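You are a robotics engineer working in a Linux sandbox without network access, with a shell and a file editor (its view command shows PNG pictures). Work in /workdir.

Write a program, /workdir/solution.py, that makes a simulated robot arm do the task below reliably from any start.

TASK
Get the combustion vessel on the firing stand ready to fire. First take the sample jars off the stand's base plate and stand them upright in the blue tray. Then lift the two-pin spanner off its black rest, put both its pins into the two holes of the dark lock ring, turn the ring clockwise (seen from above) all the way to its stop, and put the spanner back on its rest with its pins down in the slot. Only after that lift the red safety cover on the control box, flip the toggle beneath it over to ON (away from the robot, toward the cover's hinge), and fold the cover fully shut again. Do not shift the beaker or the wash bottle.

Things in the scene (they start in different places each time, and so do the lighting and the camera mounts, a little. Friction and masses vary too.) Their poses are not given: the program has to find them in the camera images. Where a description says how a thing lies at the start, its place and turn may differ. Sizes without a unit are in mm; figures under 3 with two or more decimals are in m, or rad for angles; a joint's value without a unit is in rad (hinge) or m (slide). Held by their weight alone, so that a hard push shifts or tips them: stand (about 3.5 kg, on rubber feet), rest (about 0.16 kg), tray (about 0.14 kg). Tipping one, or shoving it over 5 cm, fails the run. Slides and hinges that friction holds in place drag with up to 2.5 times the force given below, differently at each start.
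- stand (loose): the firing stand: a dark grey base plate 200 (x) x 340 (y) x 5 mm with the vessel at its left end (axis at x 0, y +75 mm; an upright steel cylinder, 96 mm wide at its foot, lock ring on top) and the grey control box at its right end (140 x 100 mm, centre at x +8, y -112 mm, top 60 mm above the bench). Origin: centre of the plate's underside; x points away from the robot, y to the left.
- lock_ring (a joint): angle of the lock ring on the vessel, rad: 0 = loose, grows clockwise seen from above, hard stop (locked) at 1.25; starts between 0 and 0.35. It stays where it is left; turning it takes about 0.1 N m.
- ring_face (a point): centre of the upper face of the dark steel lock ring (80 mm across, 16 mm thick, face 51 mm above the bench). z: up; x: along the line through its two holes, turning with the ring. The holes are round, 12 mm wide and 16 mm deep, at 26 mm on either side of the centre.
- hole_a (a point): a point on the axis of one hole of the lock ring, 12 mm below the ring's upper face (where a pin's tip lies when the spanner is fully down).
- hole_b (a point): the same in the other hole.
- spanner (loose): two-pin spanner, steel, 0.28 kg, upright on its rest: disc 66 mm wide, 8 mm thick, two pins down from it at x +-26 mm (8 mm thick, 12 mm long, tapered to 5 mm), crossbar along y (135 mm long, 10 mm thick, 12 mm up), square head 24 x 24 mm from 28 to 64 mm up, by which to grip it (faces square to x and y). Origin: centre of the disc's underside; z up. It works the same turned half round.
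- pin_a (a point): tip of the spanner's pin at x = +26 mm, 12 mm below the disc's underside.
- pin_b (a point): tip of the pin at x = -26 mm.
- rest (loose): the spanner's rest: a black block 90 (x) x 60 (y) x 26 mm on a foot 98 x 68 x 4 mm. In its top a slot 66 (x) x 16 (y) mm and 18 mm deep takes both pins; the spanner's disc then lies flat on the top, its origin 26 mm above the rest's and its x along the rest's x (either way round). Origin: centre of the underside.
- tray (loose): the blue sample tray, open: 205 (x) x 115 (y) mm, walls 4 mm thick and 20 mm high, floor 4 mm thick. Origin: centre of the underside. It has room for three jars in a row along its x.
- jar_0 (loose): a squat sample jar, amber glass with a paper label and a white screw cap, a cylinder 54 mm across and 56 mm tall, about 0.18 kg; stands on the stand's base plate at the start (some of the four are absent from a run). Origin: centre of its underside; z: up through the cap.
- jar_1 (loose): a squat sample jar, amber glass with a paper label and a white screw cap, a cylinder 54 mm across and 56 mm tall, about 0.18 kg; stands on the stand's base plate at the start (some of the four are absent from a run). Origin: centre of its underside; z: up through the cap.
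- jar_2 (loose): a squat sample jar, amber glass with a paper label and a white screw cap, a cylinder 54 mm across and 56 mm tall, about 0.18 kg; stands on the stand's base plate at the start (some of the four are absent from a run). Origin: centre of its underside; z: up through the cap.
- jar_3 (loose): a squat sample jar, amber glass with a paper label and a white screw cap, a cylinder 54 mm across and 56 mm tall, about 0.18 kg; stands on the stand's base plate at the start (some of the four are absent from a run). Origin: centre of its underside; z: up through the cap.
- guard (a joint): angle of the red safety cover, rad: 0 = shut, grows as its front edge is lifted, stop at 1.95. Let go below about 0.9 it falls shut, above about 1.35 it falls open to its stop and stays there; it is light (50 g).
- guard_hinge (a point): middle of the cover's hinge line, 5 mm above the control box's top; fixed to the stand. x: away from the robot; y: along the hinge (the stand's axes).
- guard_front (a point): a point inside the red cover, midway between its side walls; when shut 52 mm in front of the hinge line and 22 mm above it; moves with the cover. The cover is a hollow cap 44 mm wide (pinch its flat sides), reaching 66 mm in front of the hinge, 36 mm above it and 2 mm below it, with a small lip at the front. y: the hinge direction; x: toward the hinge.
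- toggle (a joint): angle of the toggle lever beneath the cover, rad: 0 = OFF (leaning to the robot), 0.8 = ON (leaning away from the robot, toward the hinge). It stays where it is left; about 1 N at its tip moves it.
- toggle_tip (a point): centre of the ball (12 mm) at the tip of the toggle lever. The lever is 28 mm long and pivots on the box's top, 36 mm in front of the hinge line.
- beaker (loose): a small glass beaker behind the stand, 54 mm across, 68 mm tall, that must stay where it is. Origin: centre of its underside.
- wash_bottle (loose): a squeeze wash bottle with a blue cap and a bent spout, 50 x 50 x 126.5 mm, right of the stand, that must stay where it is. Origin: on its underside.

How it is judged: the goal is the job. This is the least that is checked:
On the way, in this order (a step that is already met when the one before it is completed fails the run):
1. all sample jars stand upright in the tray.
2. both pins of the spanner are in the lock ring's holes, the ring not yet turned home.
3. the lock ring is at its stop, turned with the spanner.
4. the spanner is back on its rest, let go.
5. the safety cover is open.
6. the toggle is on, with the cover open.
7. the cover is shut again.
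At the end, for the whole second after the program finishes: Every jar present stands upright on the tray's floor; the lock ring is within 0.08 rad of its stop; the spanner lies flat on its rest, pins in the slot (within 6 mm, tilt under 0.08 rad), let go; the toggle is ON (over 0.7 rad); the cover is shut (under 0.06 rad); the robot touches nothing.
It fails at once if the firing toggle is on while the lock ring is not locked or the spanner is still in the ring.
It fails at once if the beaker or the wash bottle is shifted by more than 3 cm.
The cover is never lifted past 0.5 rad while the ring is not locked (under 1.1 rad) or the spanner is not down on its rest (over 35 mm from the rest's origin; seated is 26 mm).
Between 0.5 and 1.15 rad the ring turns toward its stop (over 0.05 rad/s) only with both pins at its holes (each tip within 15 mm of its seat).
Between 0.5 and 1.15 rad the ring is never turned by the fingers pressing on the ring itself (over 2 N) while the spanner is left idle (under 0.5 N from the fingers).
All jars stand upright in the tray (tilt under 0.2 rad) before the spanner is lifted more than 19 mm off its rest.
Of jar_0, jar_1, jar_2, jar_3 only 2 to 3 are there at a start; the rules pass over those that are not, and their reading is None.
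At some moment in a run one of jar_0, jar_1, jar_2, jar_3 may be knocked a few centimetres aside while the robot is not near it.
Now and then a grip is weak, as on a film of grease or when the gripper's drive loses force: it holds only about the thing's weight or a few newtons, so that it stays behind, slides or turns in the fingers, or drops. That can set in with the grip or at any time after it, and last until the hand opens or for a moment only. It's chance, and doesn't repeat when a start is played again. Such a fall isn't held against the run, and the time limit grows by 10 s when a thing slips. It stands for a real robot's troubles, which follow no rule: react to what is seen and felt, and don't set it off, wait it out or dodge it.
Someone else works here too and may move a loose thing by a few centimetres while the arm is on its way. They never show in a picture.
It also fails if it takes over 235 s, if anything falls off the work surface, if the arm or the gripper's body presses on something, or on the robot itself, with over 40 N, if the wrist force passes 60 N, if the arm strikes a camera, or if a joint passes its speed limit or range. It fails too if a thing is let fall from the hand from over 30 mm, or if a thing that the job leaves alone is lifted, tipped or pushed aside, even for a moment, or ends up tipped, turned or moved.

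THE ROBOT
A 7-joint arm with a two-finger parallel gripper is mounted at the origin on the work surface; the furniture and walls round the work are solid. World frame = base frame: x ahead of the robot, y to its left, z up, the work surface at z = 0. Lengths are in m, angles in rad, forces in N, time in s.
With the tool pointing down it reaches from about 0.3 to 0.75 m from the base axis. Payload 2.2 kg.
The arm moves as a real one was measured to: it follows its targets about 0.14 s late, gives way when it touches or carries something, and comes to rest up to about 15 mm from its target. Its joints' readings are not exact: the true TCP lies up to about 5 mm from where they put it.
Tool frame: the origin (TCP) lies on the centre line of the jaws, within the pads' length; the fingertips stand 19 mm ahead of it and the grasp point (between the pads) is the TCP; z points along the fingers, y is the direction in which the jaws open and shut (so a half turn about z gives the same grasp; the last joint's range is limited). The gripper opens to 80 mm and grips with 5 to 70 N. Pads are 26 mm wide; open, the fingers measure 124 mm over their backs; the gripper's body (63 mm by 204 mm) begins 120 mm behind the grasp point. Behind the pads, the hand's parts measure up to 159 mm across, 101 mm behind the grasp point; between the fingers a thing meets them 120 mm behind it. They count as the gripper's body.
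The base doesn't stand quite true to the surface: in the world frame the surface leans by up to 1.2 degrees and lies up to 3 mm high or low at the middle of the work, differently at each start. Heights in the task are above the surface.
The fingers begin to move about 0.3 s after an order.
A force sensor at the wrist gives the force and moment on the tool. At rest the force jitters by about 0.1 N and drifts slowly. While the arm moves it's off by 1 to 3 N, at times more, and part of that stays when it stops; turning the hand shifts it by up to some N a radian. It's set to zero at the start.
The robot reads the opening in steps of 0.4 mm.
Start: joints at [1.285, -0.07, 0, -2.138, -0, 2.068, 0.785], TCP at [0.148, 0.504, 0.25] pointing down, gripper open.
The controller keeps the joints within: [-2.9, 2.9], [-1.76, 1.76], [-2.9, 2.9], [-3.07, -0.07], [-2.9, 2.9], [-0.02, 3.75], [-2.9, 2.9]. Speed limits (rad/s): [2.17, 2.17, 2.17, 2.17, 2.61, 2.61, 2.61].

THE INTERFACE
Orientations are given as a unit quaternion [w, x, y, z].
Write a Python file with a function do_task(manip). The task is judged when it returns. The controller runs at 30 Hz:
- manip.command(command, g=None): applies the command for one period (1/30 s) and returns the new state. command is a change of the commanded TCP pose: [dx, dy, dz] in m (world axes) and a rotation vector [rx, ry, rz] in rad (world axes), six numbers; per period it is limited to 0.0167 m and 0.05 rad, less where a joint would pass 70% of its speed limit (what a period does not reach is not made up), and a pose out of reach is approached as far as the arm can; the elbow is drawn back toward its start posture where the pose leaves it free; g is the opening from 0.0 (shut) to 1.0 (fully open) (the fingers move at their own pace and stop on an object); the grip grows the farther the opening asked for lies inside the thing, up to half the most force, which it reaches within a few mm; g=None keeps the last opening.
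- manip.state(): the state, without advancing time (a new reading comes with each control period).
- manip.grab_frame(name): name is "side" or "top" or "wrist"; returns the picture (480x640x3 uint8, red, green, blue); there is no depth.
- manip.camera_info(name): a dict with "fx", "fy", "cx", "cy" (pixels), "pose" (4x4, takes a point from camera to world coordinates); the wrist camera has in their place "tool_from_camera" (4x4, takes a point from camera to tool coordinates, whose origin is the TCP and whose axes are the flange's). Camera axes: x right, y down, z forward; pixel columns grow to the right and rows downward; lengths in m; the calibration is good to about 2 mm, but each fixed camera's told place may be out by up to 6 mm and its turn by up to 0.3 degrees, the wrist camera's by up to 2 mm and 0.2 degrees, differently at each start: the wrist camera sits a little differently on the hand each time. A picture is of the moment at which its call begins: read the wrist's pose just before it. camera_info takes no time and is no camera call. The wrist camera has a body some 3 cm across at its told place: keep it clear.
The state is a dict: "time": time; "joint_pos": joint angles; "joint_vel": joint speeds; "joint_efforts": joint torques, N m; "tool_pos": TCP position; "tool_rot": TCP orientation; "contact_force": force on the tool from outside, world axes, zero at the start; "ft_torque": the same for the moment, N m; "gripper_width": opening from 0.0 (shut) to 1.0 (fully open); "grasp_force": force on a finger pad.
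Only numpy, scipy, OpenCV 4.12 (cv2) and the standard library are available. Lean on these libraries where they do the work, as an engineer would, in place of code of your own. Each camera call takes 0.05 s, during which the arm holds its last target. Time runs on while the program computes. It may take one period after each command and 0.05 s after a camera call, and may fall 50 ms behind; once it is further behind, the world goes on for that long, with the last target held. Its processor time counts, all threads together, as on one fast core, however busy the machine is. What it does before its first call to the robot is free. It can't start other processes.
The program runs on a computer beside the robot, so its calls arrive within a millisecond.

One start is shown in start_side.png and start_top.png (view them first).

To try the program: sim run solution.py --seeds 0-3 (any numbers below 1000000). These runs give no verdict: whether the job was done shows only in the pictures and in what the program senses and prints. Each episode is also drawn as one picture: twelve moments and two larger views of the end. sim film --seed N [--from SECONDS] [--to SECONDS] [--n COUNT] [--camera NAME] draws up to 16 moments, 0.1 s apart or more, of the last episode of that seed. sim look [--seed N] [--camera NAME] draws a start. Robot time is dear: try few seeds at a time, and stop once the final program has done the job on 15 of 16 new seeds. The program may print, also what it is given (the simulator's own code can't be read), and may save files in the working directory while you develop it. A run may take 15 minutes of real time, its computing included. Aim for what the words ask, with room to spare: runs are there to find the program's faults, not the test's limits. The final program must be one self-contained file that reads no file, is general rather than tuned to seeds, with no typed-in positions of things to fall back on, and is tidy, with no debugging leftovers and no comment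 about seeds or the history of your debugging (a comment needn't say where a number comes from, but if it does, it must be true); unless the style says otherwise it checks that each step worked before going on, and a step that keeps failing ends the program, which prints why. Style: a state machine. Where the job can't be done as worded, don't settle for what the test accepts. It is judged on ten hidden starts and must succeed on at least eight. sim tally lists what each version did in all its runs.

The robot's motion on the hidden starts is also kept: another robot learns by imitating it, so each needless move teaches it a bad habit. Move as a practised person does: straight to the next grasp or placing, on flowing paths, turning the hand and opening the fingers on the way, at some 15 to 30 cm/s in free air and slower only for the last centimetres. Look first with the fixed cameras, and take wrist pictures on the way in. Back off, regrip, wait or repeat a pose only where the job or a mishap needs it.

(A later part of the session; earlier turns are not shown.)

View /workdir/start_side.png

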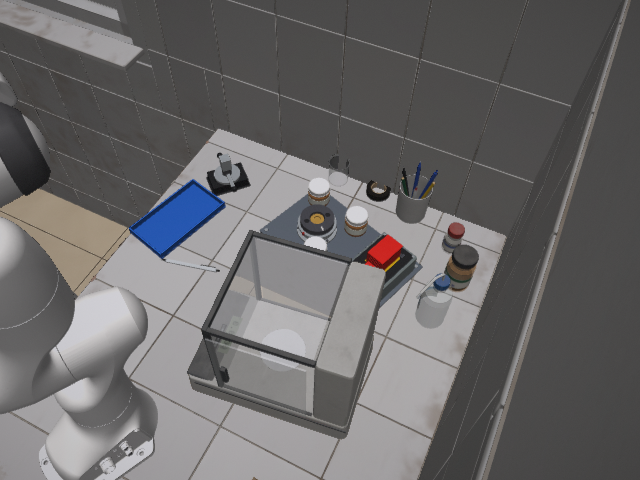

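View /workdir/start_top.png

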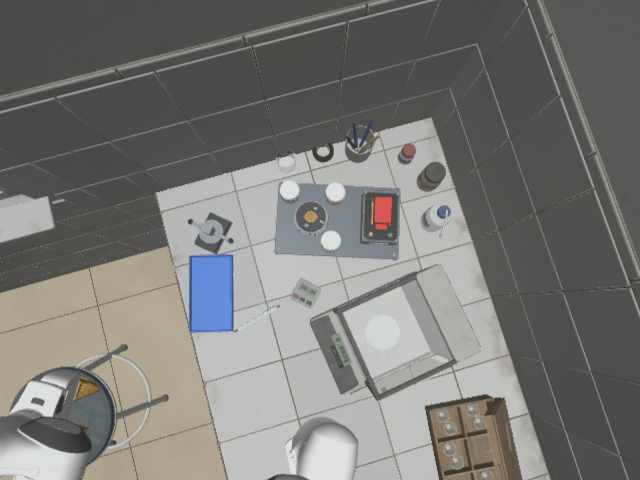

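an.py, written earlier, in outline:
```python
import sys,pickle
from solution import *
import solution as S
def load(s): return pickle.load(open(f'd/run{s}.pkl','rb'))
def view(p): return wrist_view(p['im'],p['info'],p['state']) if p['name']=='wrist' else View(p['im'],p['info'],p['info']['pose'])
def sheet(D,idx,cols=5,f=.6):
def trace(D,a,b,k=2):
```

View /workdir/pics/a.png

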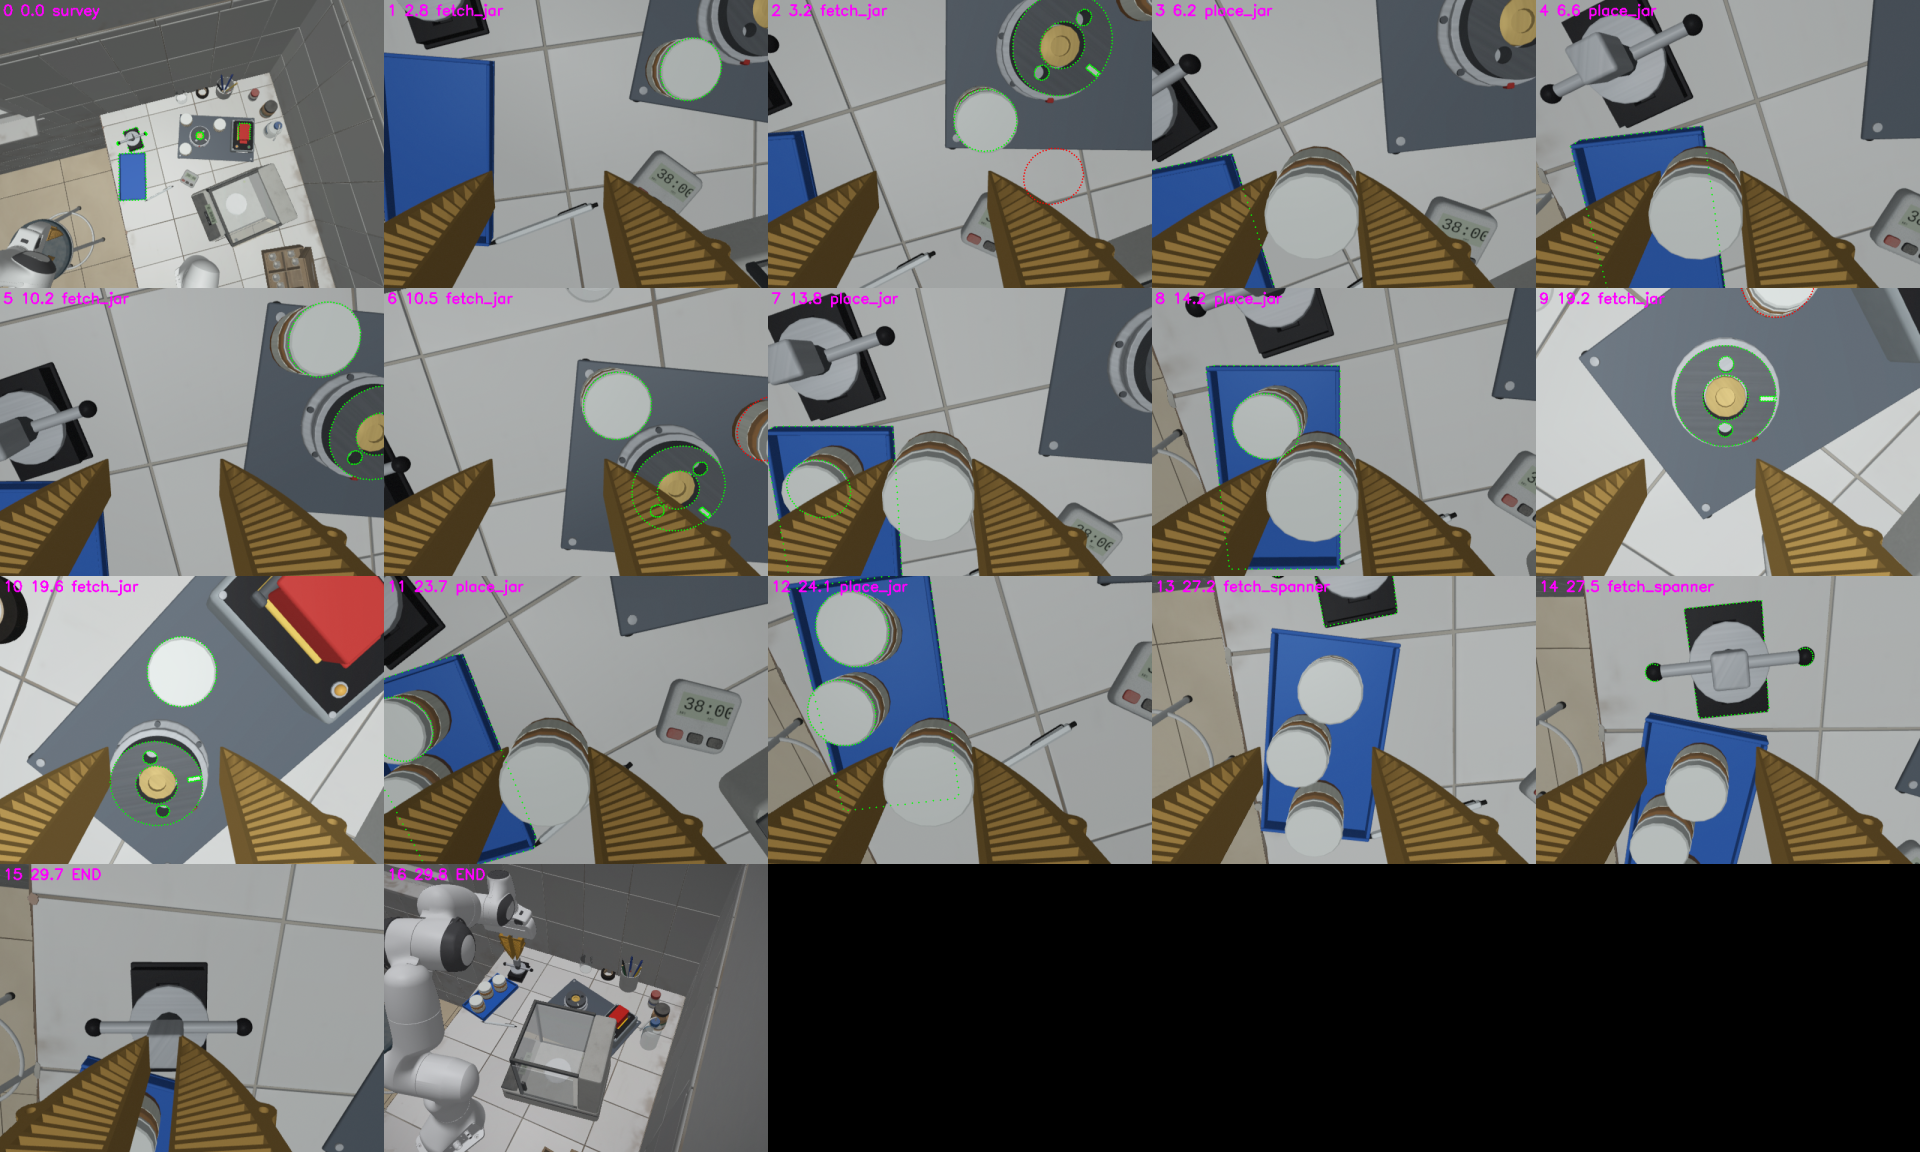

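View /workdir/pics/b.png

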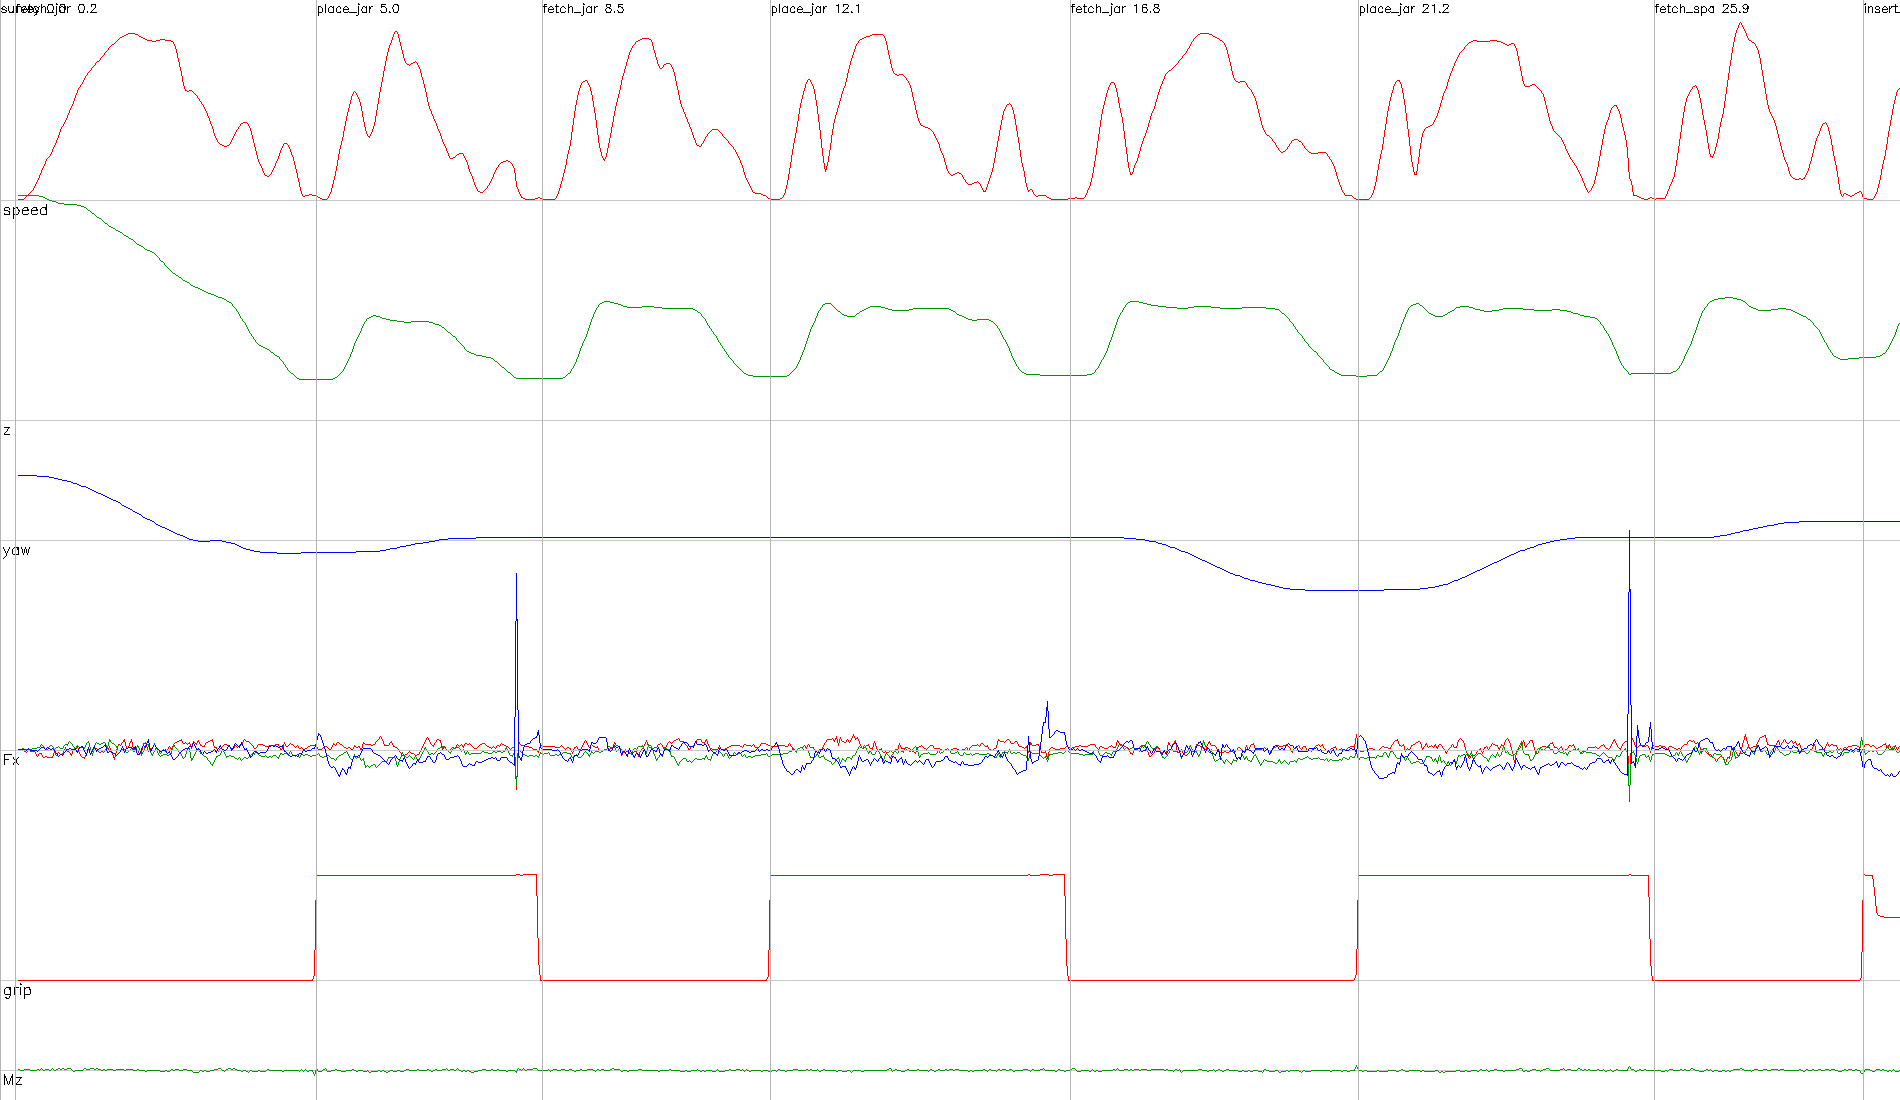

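```bash
cd /workdir; python3 -c "
from an import *
D=load(0);trace(D,27.4,30,1);print();trace(D,23.9,26.2,2)
cv2.imwrite('pics/a.png',cv2.resize(D['pics'][15]['im'][150:400,100:450,::-1],None,fx=3,fy=3,interpolation=cv2.INTER_CUBIC))"
```

View /workdir/pics/a.png

```text
27.40 fetch_sp 0 [469.8 288.8 125.1 218.1   7.6   6.8] [37.3 -1.8  1.9 49.1 -7.6 -6.8] [ 0.3 -0.2 -0. ] -0.01 w72.2 g72.0 F0.0
27.43 fetch_sp 0 [478.5 288.9 123.8 229.    8.6   6.2] [36.  -2.1  3.2 47.  -8.6 -6.2] [ 0.4 -0.6 -0.3] 0.00 w72.2 g72.0 F0.0
27.47 fetch_sp 0 [487.  288.9 122.8 239.6   9.2   5.7] [34.2 -2.2  4.2 44.5 -9.2 -5.7] [0.6 0.6 0.2] 0.00 w72.2 g72.0 F0.0
27.50 fetch_sp 0 [495.4 288.9 122.1 249.5   9.4   5.3] [32.2 -2.4  4.9 42.1 -9.4 -5.3] [1.1 0.6 0.6] -0.00 w72.2 g72.0 F0.0
27.53 fetch_sp 0 [503.4 288.7 121.7 258.7   9.4   4.9] [29.9 -2.5  5.3 39.7 -9.4 -4.9] [ 1.6 -0.2 -0.1] -0.01 w72.2 g72.0 F0.0
27.62 fetch_sp 0 [521.1 288.  121.6 277.3   8.4   3.8] [20.4 -2.2  5.4 31.6 -8.4 -3.8] [ 1.8 -0.1  0.4] 0.00 w72.2 g72.0 F0.0
27.65 fetch_sp 0 [526.8 287.6 121.7 283.3   8.1   3.2] [19.1 -2.2  5.2 32.4 -8.1 -3.2] [ 0.7 -0.6  0.2] -0.00 w72.2 g50.0 F0.0
27.68 fetch_sp 0 [532.  287.3 122.  290.5   7.8   2.6] [17.7 -2.1  4.6 32.5 -7.8 -2.6] [ 0.6 -0.6 -1. ] -0.00 w72.2 g50.0 F0.0
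27.72 fetch_sp 0 [536.8 287.1 122.3 298.1   7.3   1.9] [16.2 -2.1  3.7 32.1 -7.3 -1.9] [ 0.6  0.1 -0.4] 0.01 w72.2 g50.0 F0.0
27.75 fetch_sp 0 [541.2 286.9 122.8 306.1   6.7   1.5] [14.5 -2.1  2.4 31.3 -6.7 -1.5] [ 0.6 -0.3  0.4] 0.00 w72.2 g50.0 F0.0
27.78 fetch_sp 0 [545.4 286.8 123.3 314.    5.8   1.1] [12.7 -2.1  0.9 30.1 -5.8 -1.1] [0.7 0.4 0.5] 0.00 w72.2 g50.0 F0.0
27.82 fetch_sp 0 [549.2 286.7 123.7 321.5   4.7   1. ] [10.8 -2.1 -0.6 28.7 -4.7 -1. ] [1.2 0.1 0.4] -0.01 w72.2 g50.0 F0.0
27.85 fetch_sp 0 [552.6 286.6 123.9 328.3   3.6   0.8] [ 8.9 -2.  -2.  26.9 -3.6 -0.8] [ 0.5 -0.4  0.4] 0.01 w72.2 g50.0 F0.0
27.88 fetch_sp 0 [555.5 286.5 123.9 334.6   2.5   0.7] [ 7.1 -1.8 -3.2 24.5 -2.5 -0.7] [ 1.  -0.5  0.2] 0.00 w72.2 g50.0 F0.0
27.92 fetch_sp 0 [558.  286.3 123.6 340.2   1.5   0.6] [ 5.3 -1.6 -4.  21.3 -1.5 -0.6] [ 1.3 -0.7  0.2] -0.00 w72.2 g50.0 F0.0
27.95 fetch_sp 0 [560.  286.1 123.1 345.2   0.8   0.4] [ 3.6 -1.4 -4.3 17.3 -0.8 -0.4] [ 0.8 -0.6  0.5] -0.01 w71.0 g50.0 F0.0
27.98 fetch_sp 0 [561.5 285.9 122.4 349.3   0.6   0.1] [ 2.1 -1.2 -4.3 13.2 -0.6 -0.1] [ 0.9 -0.4  0.2] -0.00 w68.6 g50.0 F0.0
28.02 fetch_sp 0 [562.5 285.7 121.4 352.6   1.   -0.2] [ 1.1 -1.  -3.9  9.9 -1.   0.2] [ 1.1 -0.1  0.2] -0.01 w65.8 g50.0 F0.0
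28.05 fetch_sp 0 [563.1 285.4 120.4 355.4   1.9  -0.5] [ 0.5 -0.7 -3.8  7.1 -1.9  0.5] [ 0.8 -0.3  0.5] -0.01 w62.7 g50.0 F0.0
28.08 fetch_sp 0 [563.3 285.2 119.3 357.7   3.2  -0.8] [ 0.3 -0.5 -3.9  4.8 -3.2  0.8] [ 1.1 -0.3  0.3] -0.01 w59.5 g50.0 F0.0
28.12 fetch_sp 0 [563.3 285.  118.1 359.7   4.7  -1.2] [ 0.4 -0.3 -4.7  2.8 -4.7  1.2] [ 0.5 -0.2  0.3] -0.01 w56.3 g50.0 F0.0
28.15 fetch_sp 0 [563.  284.8 117.  361.4   6.4  -1.4] [ 0.6 -0.  -5.9  1.1 -6.4  1.4] [ 0.8 -0.2 -0.4] 0.00 w53.5 g50.0 F0.0
28.18 fetch_sp 0 [562.7 284.6 115.9 362.8   8.1  -1.7] [ 1.   0.1 -7.7 -0.3 -8.1  1.7] [ 0.1 -0.2 -0.1] -0.01 w51.5 g50.0 F0.0
28.22 fetch_sp 0 [562.6 284.5 114.7 363.8   9.   -1.8] [ 1.   0.2 -9.9 -1.3 -9.   1.8] [-0.  -0.1  0.2] -0.01 w50.8 g50.0 F0.0
28.25 fetch_sp 0 [562.8 284.6 113.5 364.4   8.9  -1.8] [  0.9   0.1 -12.4  -1.9  -8.9   1.8] [-0.  -0.4  0.1] 0.00 w50.4 g50.0 F0.0
28.28 fetch_sp 0 [563.2 284.8 112.  364.8   8.   -1.7] [  0.4  -0.1 -14.8  -2.3  -8.    1.7] [-0.1 -0.3  0.6] -0.00 w50.4 g50.0 F0.0
28.32 fetch_sp 0 [563.8 285.1 110.2 365.    6.6  -1.6] [ -0.2  -0.4 -17.   -2.4  -6.6   1.6] [ 0.1 -0.   0.7] -0.00 w50.0 g50.0 F0.0
28.35 fetch_sp 0 [564.5 285.4 108.1 365.    4.9  -1.5] [ -0.9  -0.7 -18.7  -2.5  -4.9   1.5] [ 0.2 -0.   0.6] 0.00 w50.0 g50.0 F0.0
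28.38 fetch_sp 0 [565.2 285.8 105.5 365.    3.4  -1.4] [ -1.6  -1.1 -19.9  -2.4  -3.4   1.4] [ 0.7 -0.2  1. ] -0.00 w50.0 g50.0 F0.0
28.42 fetch_sp 0 [565.9 286.1 102.5 364.9   1.9  -1.4] [ -2.2  -1.4 -20.3  -2.4  -1.9   1.4] [-0.1 -0.3  1.3] -0.00 w50.0 g50.0 F0.0
28.45 fetch_sp 0 [566.4 286.3  99.  364.9   0.7  -1.3] [ -2.8  -1.6 -19.7  -2.4  -0.7   1.3] [ 0.  -0.3  0.7] 0.00 w50.0 g50.0 F0.0
28.48 fetch_sp 0 [566.7 286.3  95.1 364.8  -0.2  -1.4] [ -3.1  -1.6 -18.3  -2.3   0.2   1.4] [ 0.1 -0.3  0.4] -0.00 w50.0 g50.0 F0.0
28.52 fetch_sp 0 [566.8 286.3  90.8 364.7  -0.5  -1.4] [ -3.2  -1.6 -16.   -2.2   0.5   1.4] [-0.  -0.8  0. ] -0.01 w50.0 g50.0 F0.0
28.55 fetch_sp 0 [566.7 286.1  86.5 364.5  -0.3  -1.5] [ -3.1  -1.4 -13.   -2.    0.3   1.5] [ 0.3 -0.4 -0.3] 0.01 w50.0 g14.0 F0.0
28.58 fetch_sp 0 [566.4 285.8  82.3 364.4   0.3  -1.7] [-2.8 -1.1 -9.5 -1.8 -0.3  1.7] [ 1.  -0.4 -0.7] 0.00 w50.0 g14.0 F0.0
28.62 fetch_sp 0 [566.1 285.4  78.3 364.1   1.2  -1.9] [-2.5 -0.7 -5.8 -1.6 -1.2  1.9] [ 0.5 -0.2 -0.8] -0.01 w50.0 g14.0 F0.0
28.65 fetch_sp 0 [565.7 285.   74.8 363.9   2.2  -2.1] [-2.1 -0.3 -2.3 -1.4 -2.2  2.1] [ 0.7 -0.3 -0.6] 0.00 w50.0 g14.0 F0.0
28.68 fetch_sp 0 [565.3 284.7  72.  363.7   3.1  -2.2] [-1.7  0.   0.5 -1.1 -3.1  2.2] [ 0.6 -0.2 -0.8] 0.00 w50.0 g14.0 F0.0
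28.72 fetch_sp 0 [565.  284.4  69.8 363.5   3.8  -2.3] [-1.4  0.3  2.7 -1.  -3.8  2.3] [ 0.5  0.  -1. ] -0.01 w50.0 g14.0 F0.0
28.75 fetch_sp 0 [564.9 284.2  68.4 363.3   4.1  -2.4] [-1.3  0.5  4.1 -0.8 -4.1  2.4] [-0.  -0.4 -0.9] -0.01 w50.0 g14.0 F0.0
28.78 fetch_sp 0 [564.8 284.1  67.7 363.3   4.   -2.4] [-1.1  0.6  4.8 -0.8 -4.   2.4] [ 0.2 -0.3 -0.7] -0.02 w50.0 g14.0 F0.0
28.82 fetch_sp 0 [564.8 284.   67.5 363.3   3.6  -2.4] [-1.2  0.7  5.  -0.7 -3.6  2.4] [-0.1 -0.7 -0.2] -0.01 w50.0 g14.0 F0.0
28.85 fetch_sp 0 [565.1 284.2  67.6 363.3   2.5  -2.2] [-1.5  0.5  4.9 -0.8 -2.5  2.2] [ 0.4 -0.3  0.1] 0.01 w48.8 g14.0 F0.0
28.88 fetch_sp 0 [565.4 284.3  67.7 363.2   1.4  -2.1] [-1.7  0.4  4.8 -0.7 -1.4  2.1] [ 0.2 -0.4  0.1] -0.00 w46.8 g14.0 F0.0
28.92 fetch_sp 0 [565.6 284.5  67.8 363.3   0.4  -2. ] [-2.   0.2  4.7 -0.7 -0.4  2. ] [ 0.4 -0.3 -0. ] 0.00 w44.0 g14.0 F0.0
28.95 fetch_sp 0 [565.8 284.5  68.  363.3  -0.3  -2. ] [-2.2  0.2  4.5 -0.7  0.3  2. ] [ 0.5 -0.1  0.1] 0.00 w40.8 g14.0 F0.0
28.98 fetch_sp 0 [565.9 284.6  68.1 363.2  -0.6  -1.9] [-2.3  0.1  4.4 -0.7  0.6  1.9] [ 0.5 -0.3 -0. ] -0.01 w37.7 g14.0 F0.0
29.02 fetch_sp 0 [566.  284.6  68.4 363.2  -1.1  -1.9] [-2.4  0.1  4.1 -0.7  1.1  1.9] [ 0.6 -0.1  0.2] 0.00 w34.5 g14.0 F0.0
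29.05 fetch_sp 0 [566.1 284.7  68.8 363.3  -1.6  -1.8] [-2.5 -0.   3.7 -0.7  1.6  1.8] [ 0.4 -0.2  0. ] -0.01 w30.9 g14.0 F0.0
29.08 fetch_sp 0 [566.3 284.8  69.2 363.3  -2.3  -1.7] [-2.7 -0.1  3.3 -0.7  2.3  1.7] [ 0.4 -0.2  0.1] -0.01 w27.8 g14.0 F0.0
29.12 fetch_sp 1 [566.5 284.9  69.7 363.2  -3.   -1.6] [-2.8 -0.2  2.8 -0.7  3.   1.6] [-0.3  1.5 -0.9] -0.05 w24.6 g14.0 F0.8
29.15 fetch_sp 1 [566.5 285.   69.9 363.4  -3.4  -1.6] [-2.9 -0.3  2.6 -0.9  3.4  1.6] [ 0.2  0.3 -2.5] -0.03 w21.8 g14.0 F35.2
29.18 insert_s 1 [566.5 284.9  69.9 363.4  -3.3  -1.6] [-2.8 -0.2  2.9 -0.9  3.3  1.6] [ 0.6 -0.5 -1.5] 0.00 w21.8 g14.0 F35.0
29.22 insert_s 1 [566.4 284.9  69.8 363.3  -3.2  -1.7] [-2.8 -0.2  3.8 -0.8  3.2  1.7] [ 0.7 -0.2 -1.2] 0.00 w21.8 g14.0 F35.0
29.25 insert_s 1 [566.4 284.9  69.8 363.4  -3.2  -1.7] [-2.8 -0.2  5.3 -0.8  3.2  1.7] [ 0.4 -0.1 -1.2] -0.01 w21.8 g14.0 F35.0
29.28 insert_s 1 [566.4 284.9  69.8 363.4  -3.2  -1.6] [-2.8 -0.2  7.6 -0.9  3.2  1.6] [ 0.6 -0.2 -2. ] -0.02 w21.8 g14.0 F35.0
29.32 insert_s 1 [566.4 284.9  69.9 363.4  -3.3  -1.6] [-2.8 -0.2 10.5 -0.9  3.3  1.6] [ 0.4 -0.1 -2.4] -0.01 w22.2 g14.0 F29.9
29.35 insert_s 1 [566.5 285.   70.1 363.4  -3.7  -1.6] [-2.9 -0.3 13.9 -0.9  3.7  1.6] [ 0.2 -0.2 -2.3] 0.00 w22.6 g14.0 F22.9
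29.38 insert_s 1 [566.6 285.   70.6 363.4  -4.2  -1.5] [-3.  -0.3 17.6 -0.8  4.2  1.5] [ 0.3 -0.5 -2.6] 0.01 w22.6 g14.0 F21.4
29.42 insert_s 1 [566.7 285.1  71.6 363.4  -4.8  -1.4] [-3.1 -0.4 21.3 -0.8  4.8  1.4] [ 0.4 -0.6 -2.4] -0.00 w22.6 g14.0 F21.1
29.45 insert_s 1 [566.8 285.1  73.1 363.4  -5.2  -1.4] [-3.1 -0.4 24.8 -0.9  5.2  1.4] [ 0.6 -0.4 -2.8] 0.00 w22.6 g14.0 F21.0
29.48 insert_s 1 [566.7 285.1  75.3 363.4  -5.4  -1.3] [-3.1 -0.4 27.8 -0.8  5.4  1.3] [ 0.8 -0.1 -3.2] -0.01 w22.6 g14.0 F21.0
29.52 insert_s 1 [566.5 285.   78.3 363.4  -5.5  -1.2] [-2.9 -0.3 30.  -0.8  5.5  1.2] [ 0.3  0.5 -3.1] -0.01 w22.6 g14.0 F21.0
29.55 insert_s 1 [566.3 284.9  81.9 363.3  -5.5  -1.1] [-2.7 -0.2 31.4 -0.8  5.5  1.1] [ 0.7  0.1 -3.3] -0.00 w22.6 g14.0 F21.0
29.58 insert_s 1 [566.  284.8  86.2 363.3  -5.5  -1. ] [-2.4 -0.1 31.9 -0.8  5.5  1. ] [ 0.1 -0.1 -2.9] -0.02 w22.6 g14.0 F21.0
29.62 insert_s 0 [565.8 284.7  91.1 363.3  -5.5  -0.9] [-2.1 -0.2 31.3 -1.4  5.5  0.9] [ 0.   0.5 -3.3] 0.00 w22.2 g14.0 F21.0
29.65 insert_s 0 [565.4 284.6  96.5 363.3  -5.1  -0.8] [-1.8 -0.5 29.7 -3.1  5.1  0.8] [ 0.5  0.  -3.3] -0.02 w21.8 g14.0 F21.0
29.68 insert_s 0 [565.  284.4 102.4 363.3  -4.4  -0.7] [-1.3 -1.3 26.9 -6.1  4.4  0.7] [ 0.1 -0.3 -3. ] -0.02 w21.0 g14.0 F21.0
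29.72 insert_s 0 [564.6 284.2 108.7 363.3  -3.7  -0.6] [ -0.8  -2.4  23.1 -10.5   3.7   0.6] [ 0.5 -0.1 -2.6] -0.01 w19.4 g14.0 F20.9

23.90 place_ja 0 [ 393.2  198.   122.8 -170.9   -4.8   -7.6] [-16.   25.3  -0.4  63.8   4.8   7.6] [ 0.9 -0.6 -2.3] -0.02 w51.2 g44.0 F35.0
23.97 place_ja 0 [ 385.7  208.2  122.4 -140.5   -3.3   -6.2] [-16.1  25.   -0.   60.4   3.3   6.2] [ 1.1 -1.2 -2.2] 0.01 w51.2 g44.0 F35.0
24.03 place_ja 0 [ 378.3  218.6  122.1 -112.4   -2.    -4.8] [-15.6  23.7   0.3  56.8   2.    4.8] [-0.4 -0.3 -2.6] -0.01 w51.2 g44.0 F35.0
24.10 place_ja 0 [371.3 228.9 122.  -86.6  -1.2  -3.6] [-14.9  21.6   0.4  53.    1.2   3.6] [ 0.3  0.2 -2.2] -0.01 w51.2 g44.0 F35.0
24.22 place_ja 0 [360.2 245.2 122.1 -46.6  -0.6  -1.7] [-10.8  14.5   0.2  37.7   0.6   1.7] [ 0.4  0.6 -1.6] 0.02 w51.2 g44.0 F35.0
24.28 place_ja 0 [355.2 252.2 122.3 -28.5  -0.7  -1.1] [-10.6  13.4  -0.   35.6   0.7   1.1] [ 0.9  0.  -1.8] -0.00 w51.2 g44.0 F35.0
24.35 place_ja 0 [350.6 258.3 122.4 -11.4  -0.8  -1. ] [-10.1  12.   -1.1  31.8   0.8   1. ] [ 0.4 -0.4 -1.5] -0.00 w51.2 g44.0 F35.0
24.42 place_ja 0 [346.1 263.8 122.2   4.4  -1.1  -0.7] [-9.2 10.  -3.  26.7  1.1  0.7] [ 0.4 -0.3 -1.5] 0.00 w51.2 g44.0 F35.0
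24.48 place_ja 0 [341.9 268.6 121.5  18.3  -1.7  -0.2] [-7.9  8.  -5.  20.9  1.7  0.2] [ 0.  -0.3 -1.9] -0.00 w51.2 g44.0 F35.0
24.55 place_ja 0 [338.1 272.2 120.3  30.2  -2.6   0.4] [-6.3  6.2 -6.5 14.8  2.6 -0.4] [ 0.6 -0.2 -1.7] 0.00 w51.2 g44.0 F35.0
24.62 place_ja 0 [334.7 274.8 118.8  39.9  -3.3   0.6] [-4.2  4.8 -6.9  8.5  3.3 -0.6] [ 0.7  0.1 -1.8] -0.00 w51.2 g44.0 F35.0
24.68 place_ja 0 [331.8 276.4 117.2  47.3  -3.8   0.7] [-1.8  3.7 -6.2  2.6  3.8 -0.7] [-0.1  0.2 -2. ] 0.01 w51.2 g44.0 F35.0
24.75 place_ja 0 [329.5 277.3 115.8  52.4  -4.    0.6] [ 0.4  2.8 -5.1 -2.4  4.  -0.6] [-0.2 -0.4 -2.4] -0.00 w51.2 g44.0 F35.0
24.82 place_ja 0 [328.2 277.8 114.8  55.4  -4.1   0.6] [ 1.8  2.3 -6.4 -5.4  4.1 -0.6] [-0.  -0.3 -2.4] -0.00 w51.2 g44.0 F35.0
24.88 place_ja 0 [327.8 278.  114.1  56.3  -5.    1.5] [  2.2   2.1 -10.4  -6.3   5.   -1.5] [ 0.3 -0.3 -1.6] -0.00 w51.2 g44.0 F35.0
24.95 place_ja 0 [328.1 278.3 112.5  55.8  -6.3   3.8] [  1.9   1.8 -16.1  -5.8   6.3  -3.8] [ 0.4 -0.4 -1.4] -0.01 w51.2 g44.0 F35.0
25.02 place_ja 0 [328.7 278.7 109.2  54.7  -7.    6.8] [  1.3   1.3 -21.5  -4.7   7.   -6.8] [ 0.3 -0.8 -1.1] -0.00 w51.2 g44.0 F35.0
25.08 place_ja 0 [329.1 279.4 103.5  53.7  -5.9  10. ] [  0.9   0.7 -24.9  -3.7   5.9 -10. ] [ 0.6 -0.3 -1.6] 0.01 w51.2 g44.0 F35.0
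25.15 place_ja 0 [329.1 280.   95.3  52.6  -3.   12.6] [  0.9   0.1 -25.3  -2.6   3.  -12.6] [ 0.1 -0.9 -1.2] -0.00 w51.2 g44.0 F35.0
25.22 place_ja 0 [329.2 280.2  85.5  51.7   0.   11.7] [  0.8  -0.2 -22.4  -1.7  -0.  -11.7] [ 1.  -1.1 -1.1] -0.02 w51.2 g44.0 F35.0
25.28 place_ja 0 [329.2 280.1  75.   50.6   3.1   8.6] [  0.8  -0.  -16.6  -0.6  -3.1  -8.6] [ 0.8 -0.7 -1.9] 0.00 w51.2 g44.0 F35.0
25.35 place_ja 0 [328.9 279.7  64.9  49.6   6.2   5.2] [ 1.1  0.4 -9.3  0.4 -6.2 -5.2] [ 0.1 -0.7 -2.6] -0.01 w51.2 g44.0 F35.0
25.42 place_ja 0 [329.  279.4  56.6  48.8   7.3   3.1] [ 1.   0.7 -2.6  1.2 -7.3 -3.1] [ 1.1  0.2 -3.1] -0.01 w51.2 g44.0 F35.0
25.48 place_ja 0 [329.1 279.1  51.1  48.5   7.8   1.5] [ 0.8  1.   1.   1.5 -7.8 -1.5] [-6.4 -5.8 27.5] 0.05 w51.2 g44.0 F35.0
25.55 place_ja 1 [330.8 280.1  51.8  48.3   3.4   2.5] [-0.8 -0.1 -0.7  1.7 -3.4 -2.5] [ 1.2 -0.2 -1.5] 0.00 w51.2 g72.0 F35.0
25.62 place_ja 1 [330.4 280.3  51.5  48.5   3.5   1.7] [-0.4 -0.2 -0.4  1.5 -3.5 -1.7] [ 0.3 -1.7  3. ] -0.01 w51.2 g72.0 F35.0
25.68 place_ja 1 [330.4 280.6  51.5  48.7   2.9   1.8] [-0.4 -0.5 -0.4  1.3 -2.9 -1.8] [ 0.5 -0.6  0.4] -0.00 w51.2 g72.0 F35.0
25.75 place_ja 1 [330.4 280.6  51.5  48.8   2.7   1.7] [-0.4 -0.6 -0.4  1.2 -2.7 -1.7] [ 0.5 -0.9  0.9] -0.01 w51.2 g72.0 F35.0
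25.82 place_ja 1 [330.5 280.7  51.5  48.9   2.4   1.8] [-0.5 -0.6 -0.4  1.1 -2.4 -1.8] [-0.4 -1.4  3.4] -0.01 w52.3 g72.0 F6.4
25.88 place_ja 1 [330.6 280.8  51.6  49.    2.1   1.9] [-0.6 -0.7 -0.5  1.  -2.1 -1.9] [ 0.5 -0.4  0.1] -0.01 w57.5 g72.0 F0.0
25.95 fetch_sp 1 [330.5 280.9  51.6  49.4   2.    1.8] [-0.5 -0.8  0.7  0.6 -2.  -1.8] [ 0.5 -0.4  0.2] -0.01 w63.4 g72.0 F0.0
26.02 fetch_sp 1 [330.4 281.   51.6  49.8   1.9   1.7] [-0.4 -0.9  4.9  0.2 -1.9 -1.7] [ 0.4 -0.5  0.2] -0.02 w69.4 g72.0 F0.0
26.08 fetch_sp 1 [330.5 281.3  51.7  50.2   1.5   1.8] [-0.5 -1.2 11.9 -0.2 -1.5 -1.8] [ 0.1 -0.7  0.1] -0.01 w71.4 g72.0 F0.0
26.15 fetch_sp 1 [331.3 282.   52.5  50.5   0.6   2.3] [-1.3 -1.9 20.9 -0.5 -0.6 -2.3] [ 0.5 -0.8 -0.7] 0.00 w71.8 g72.0 F0.0
```

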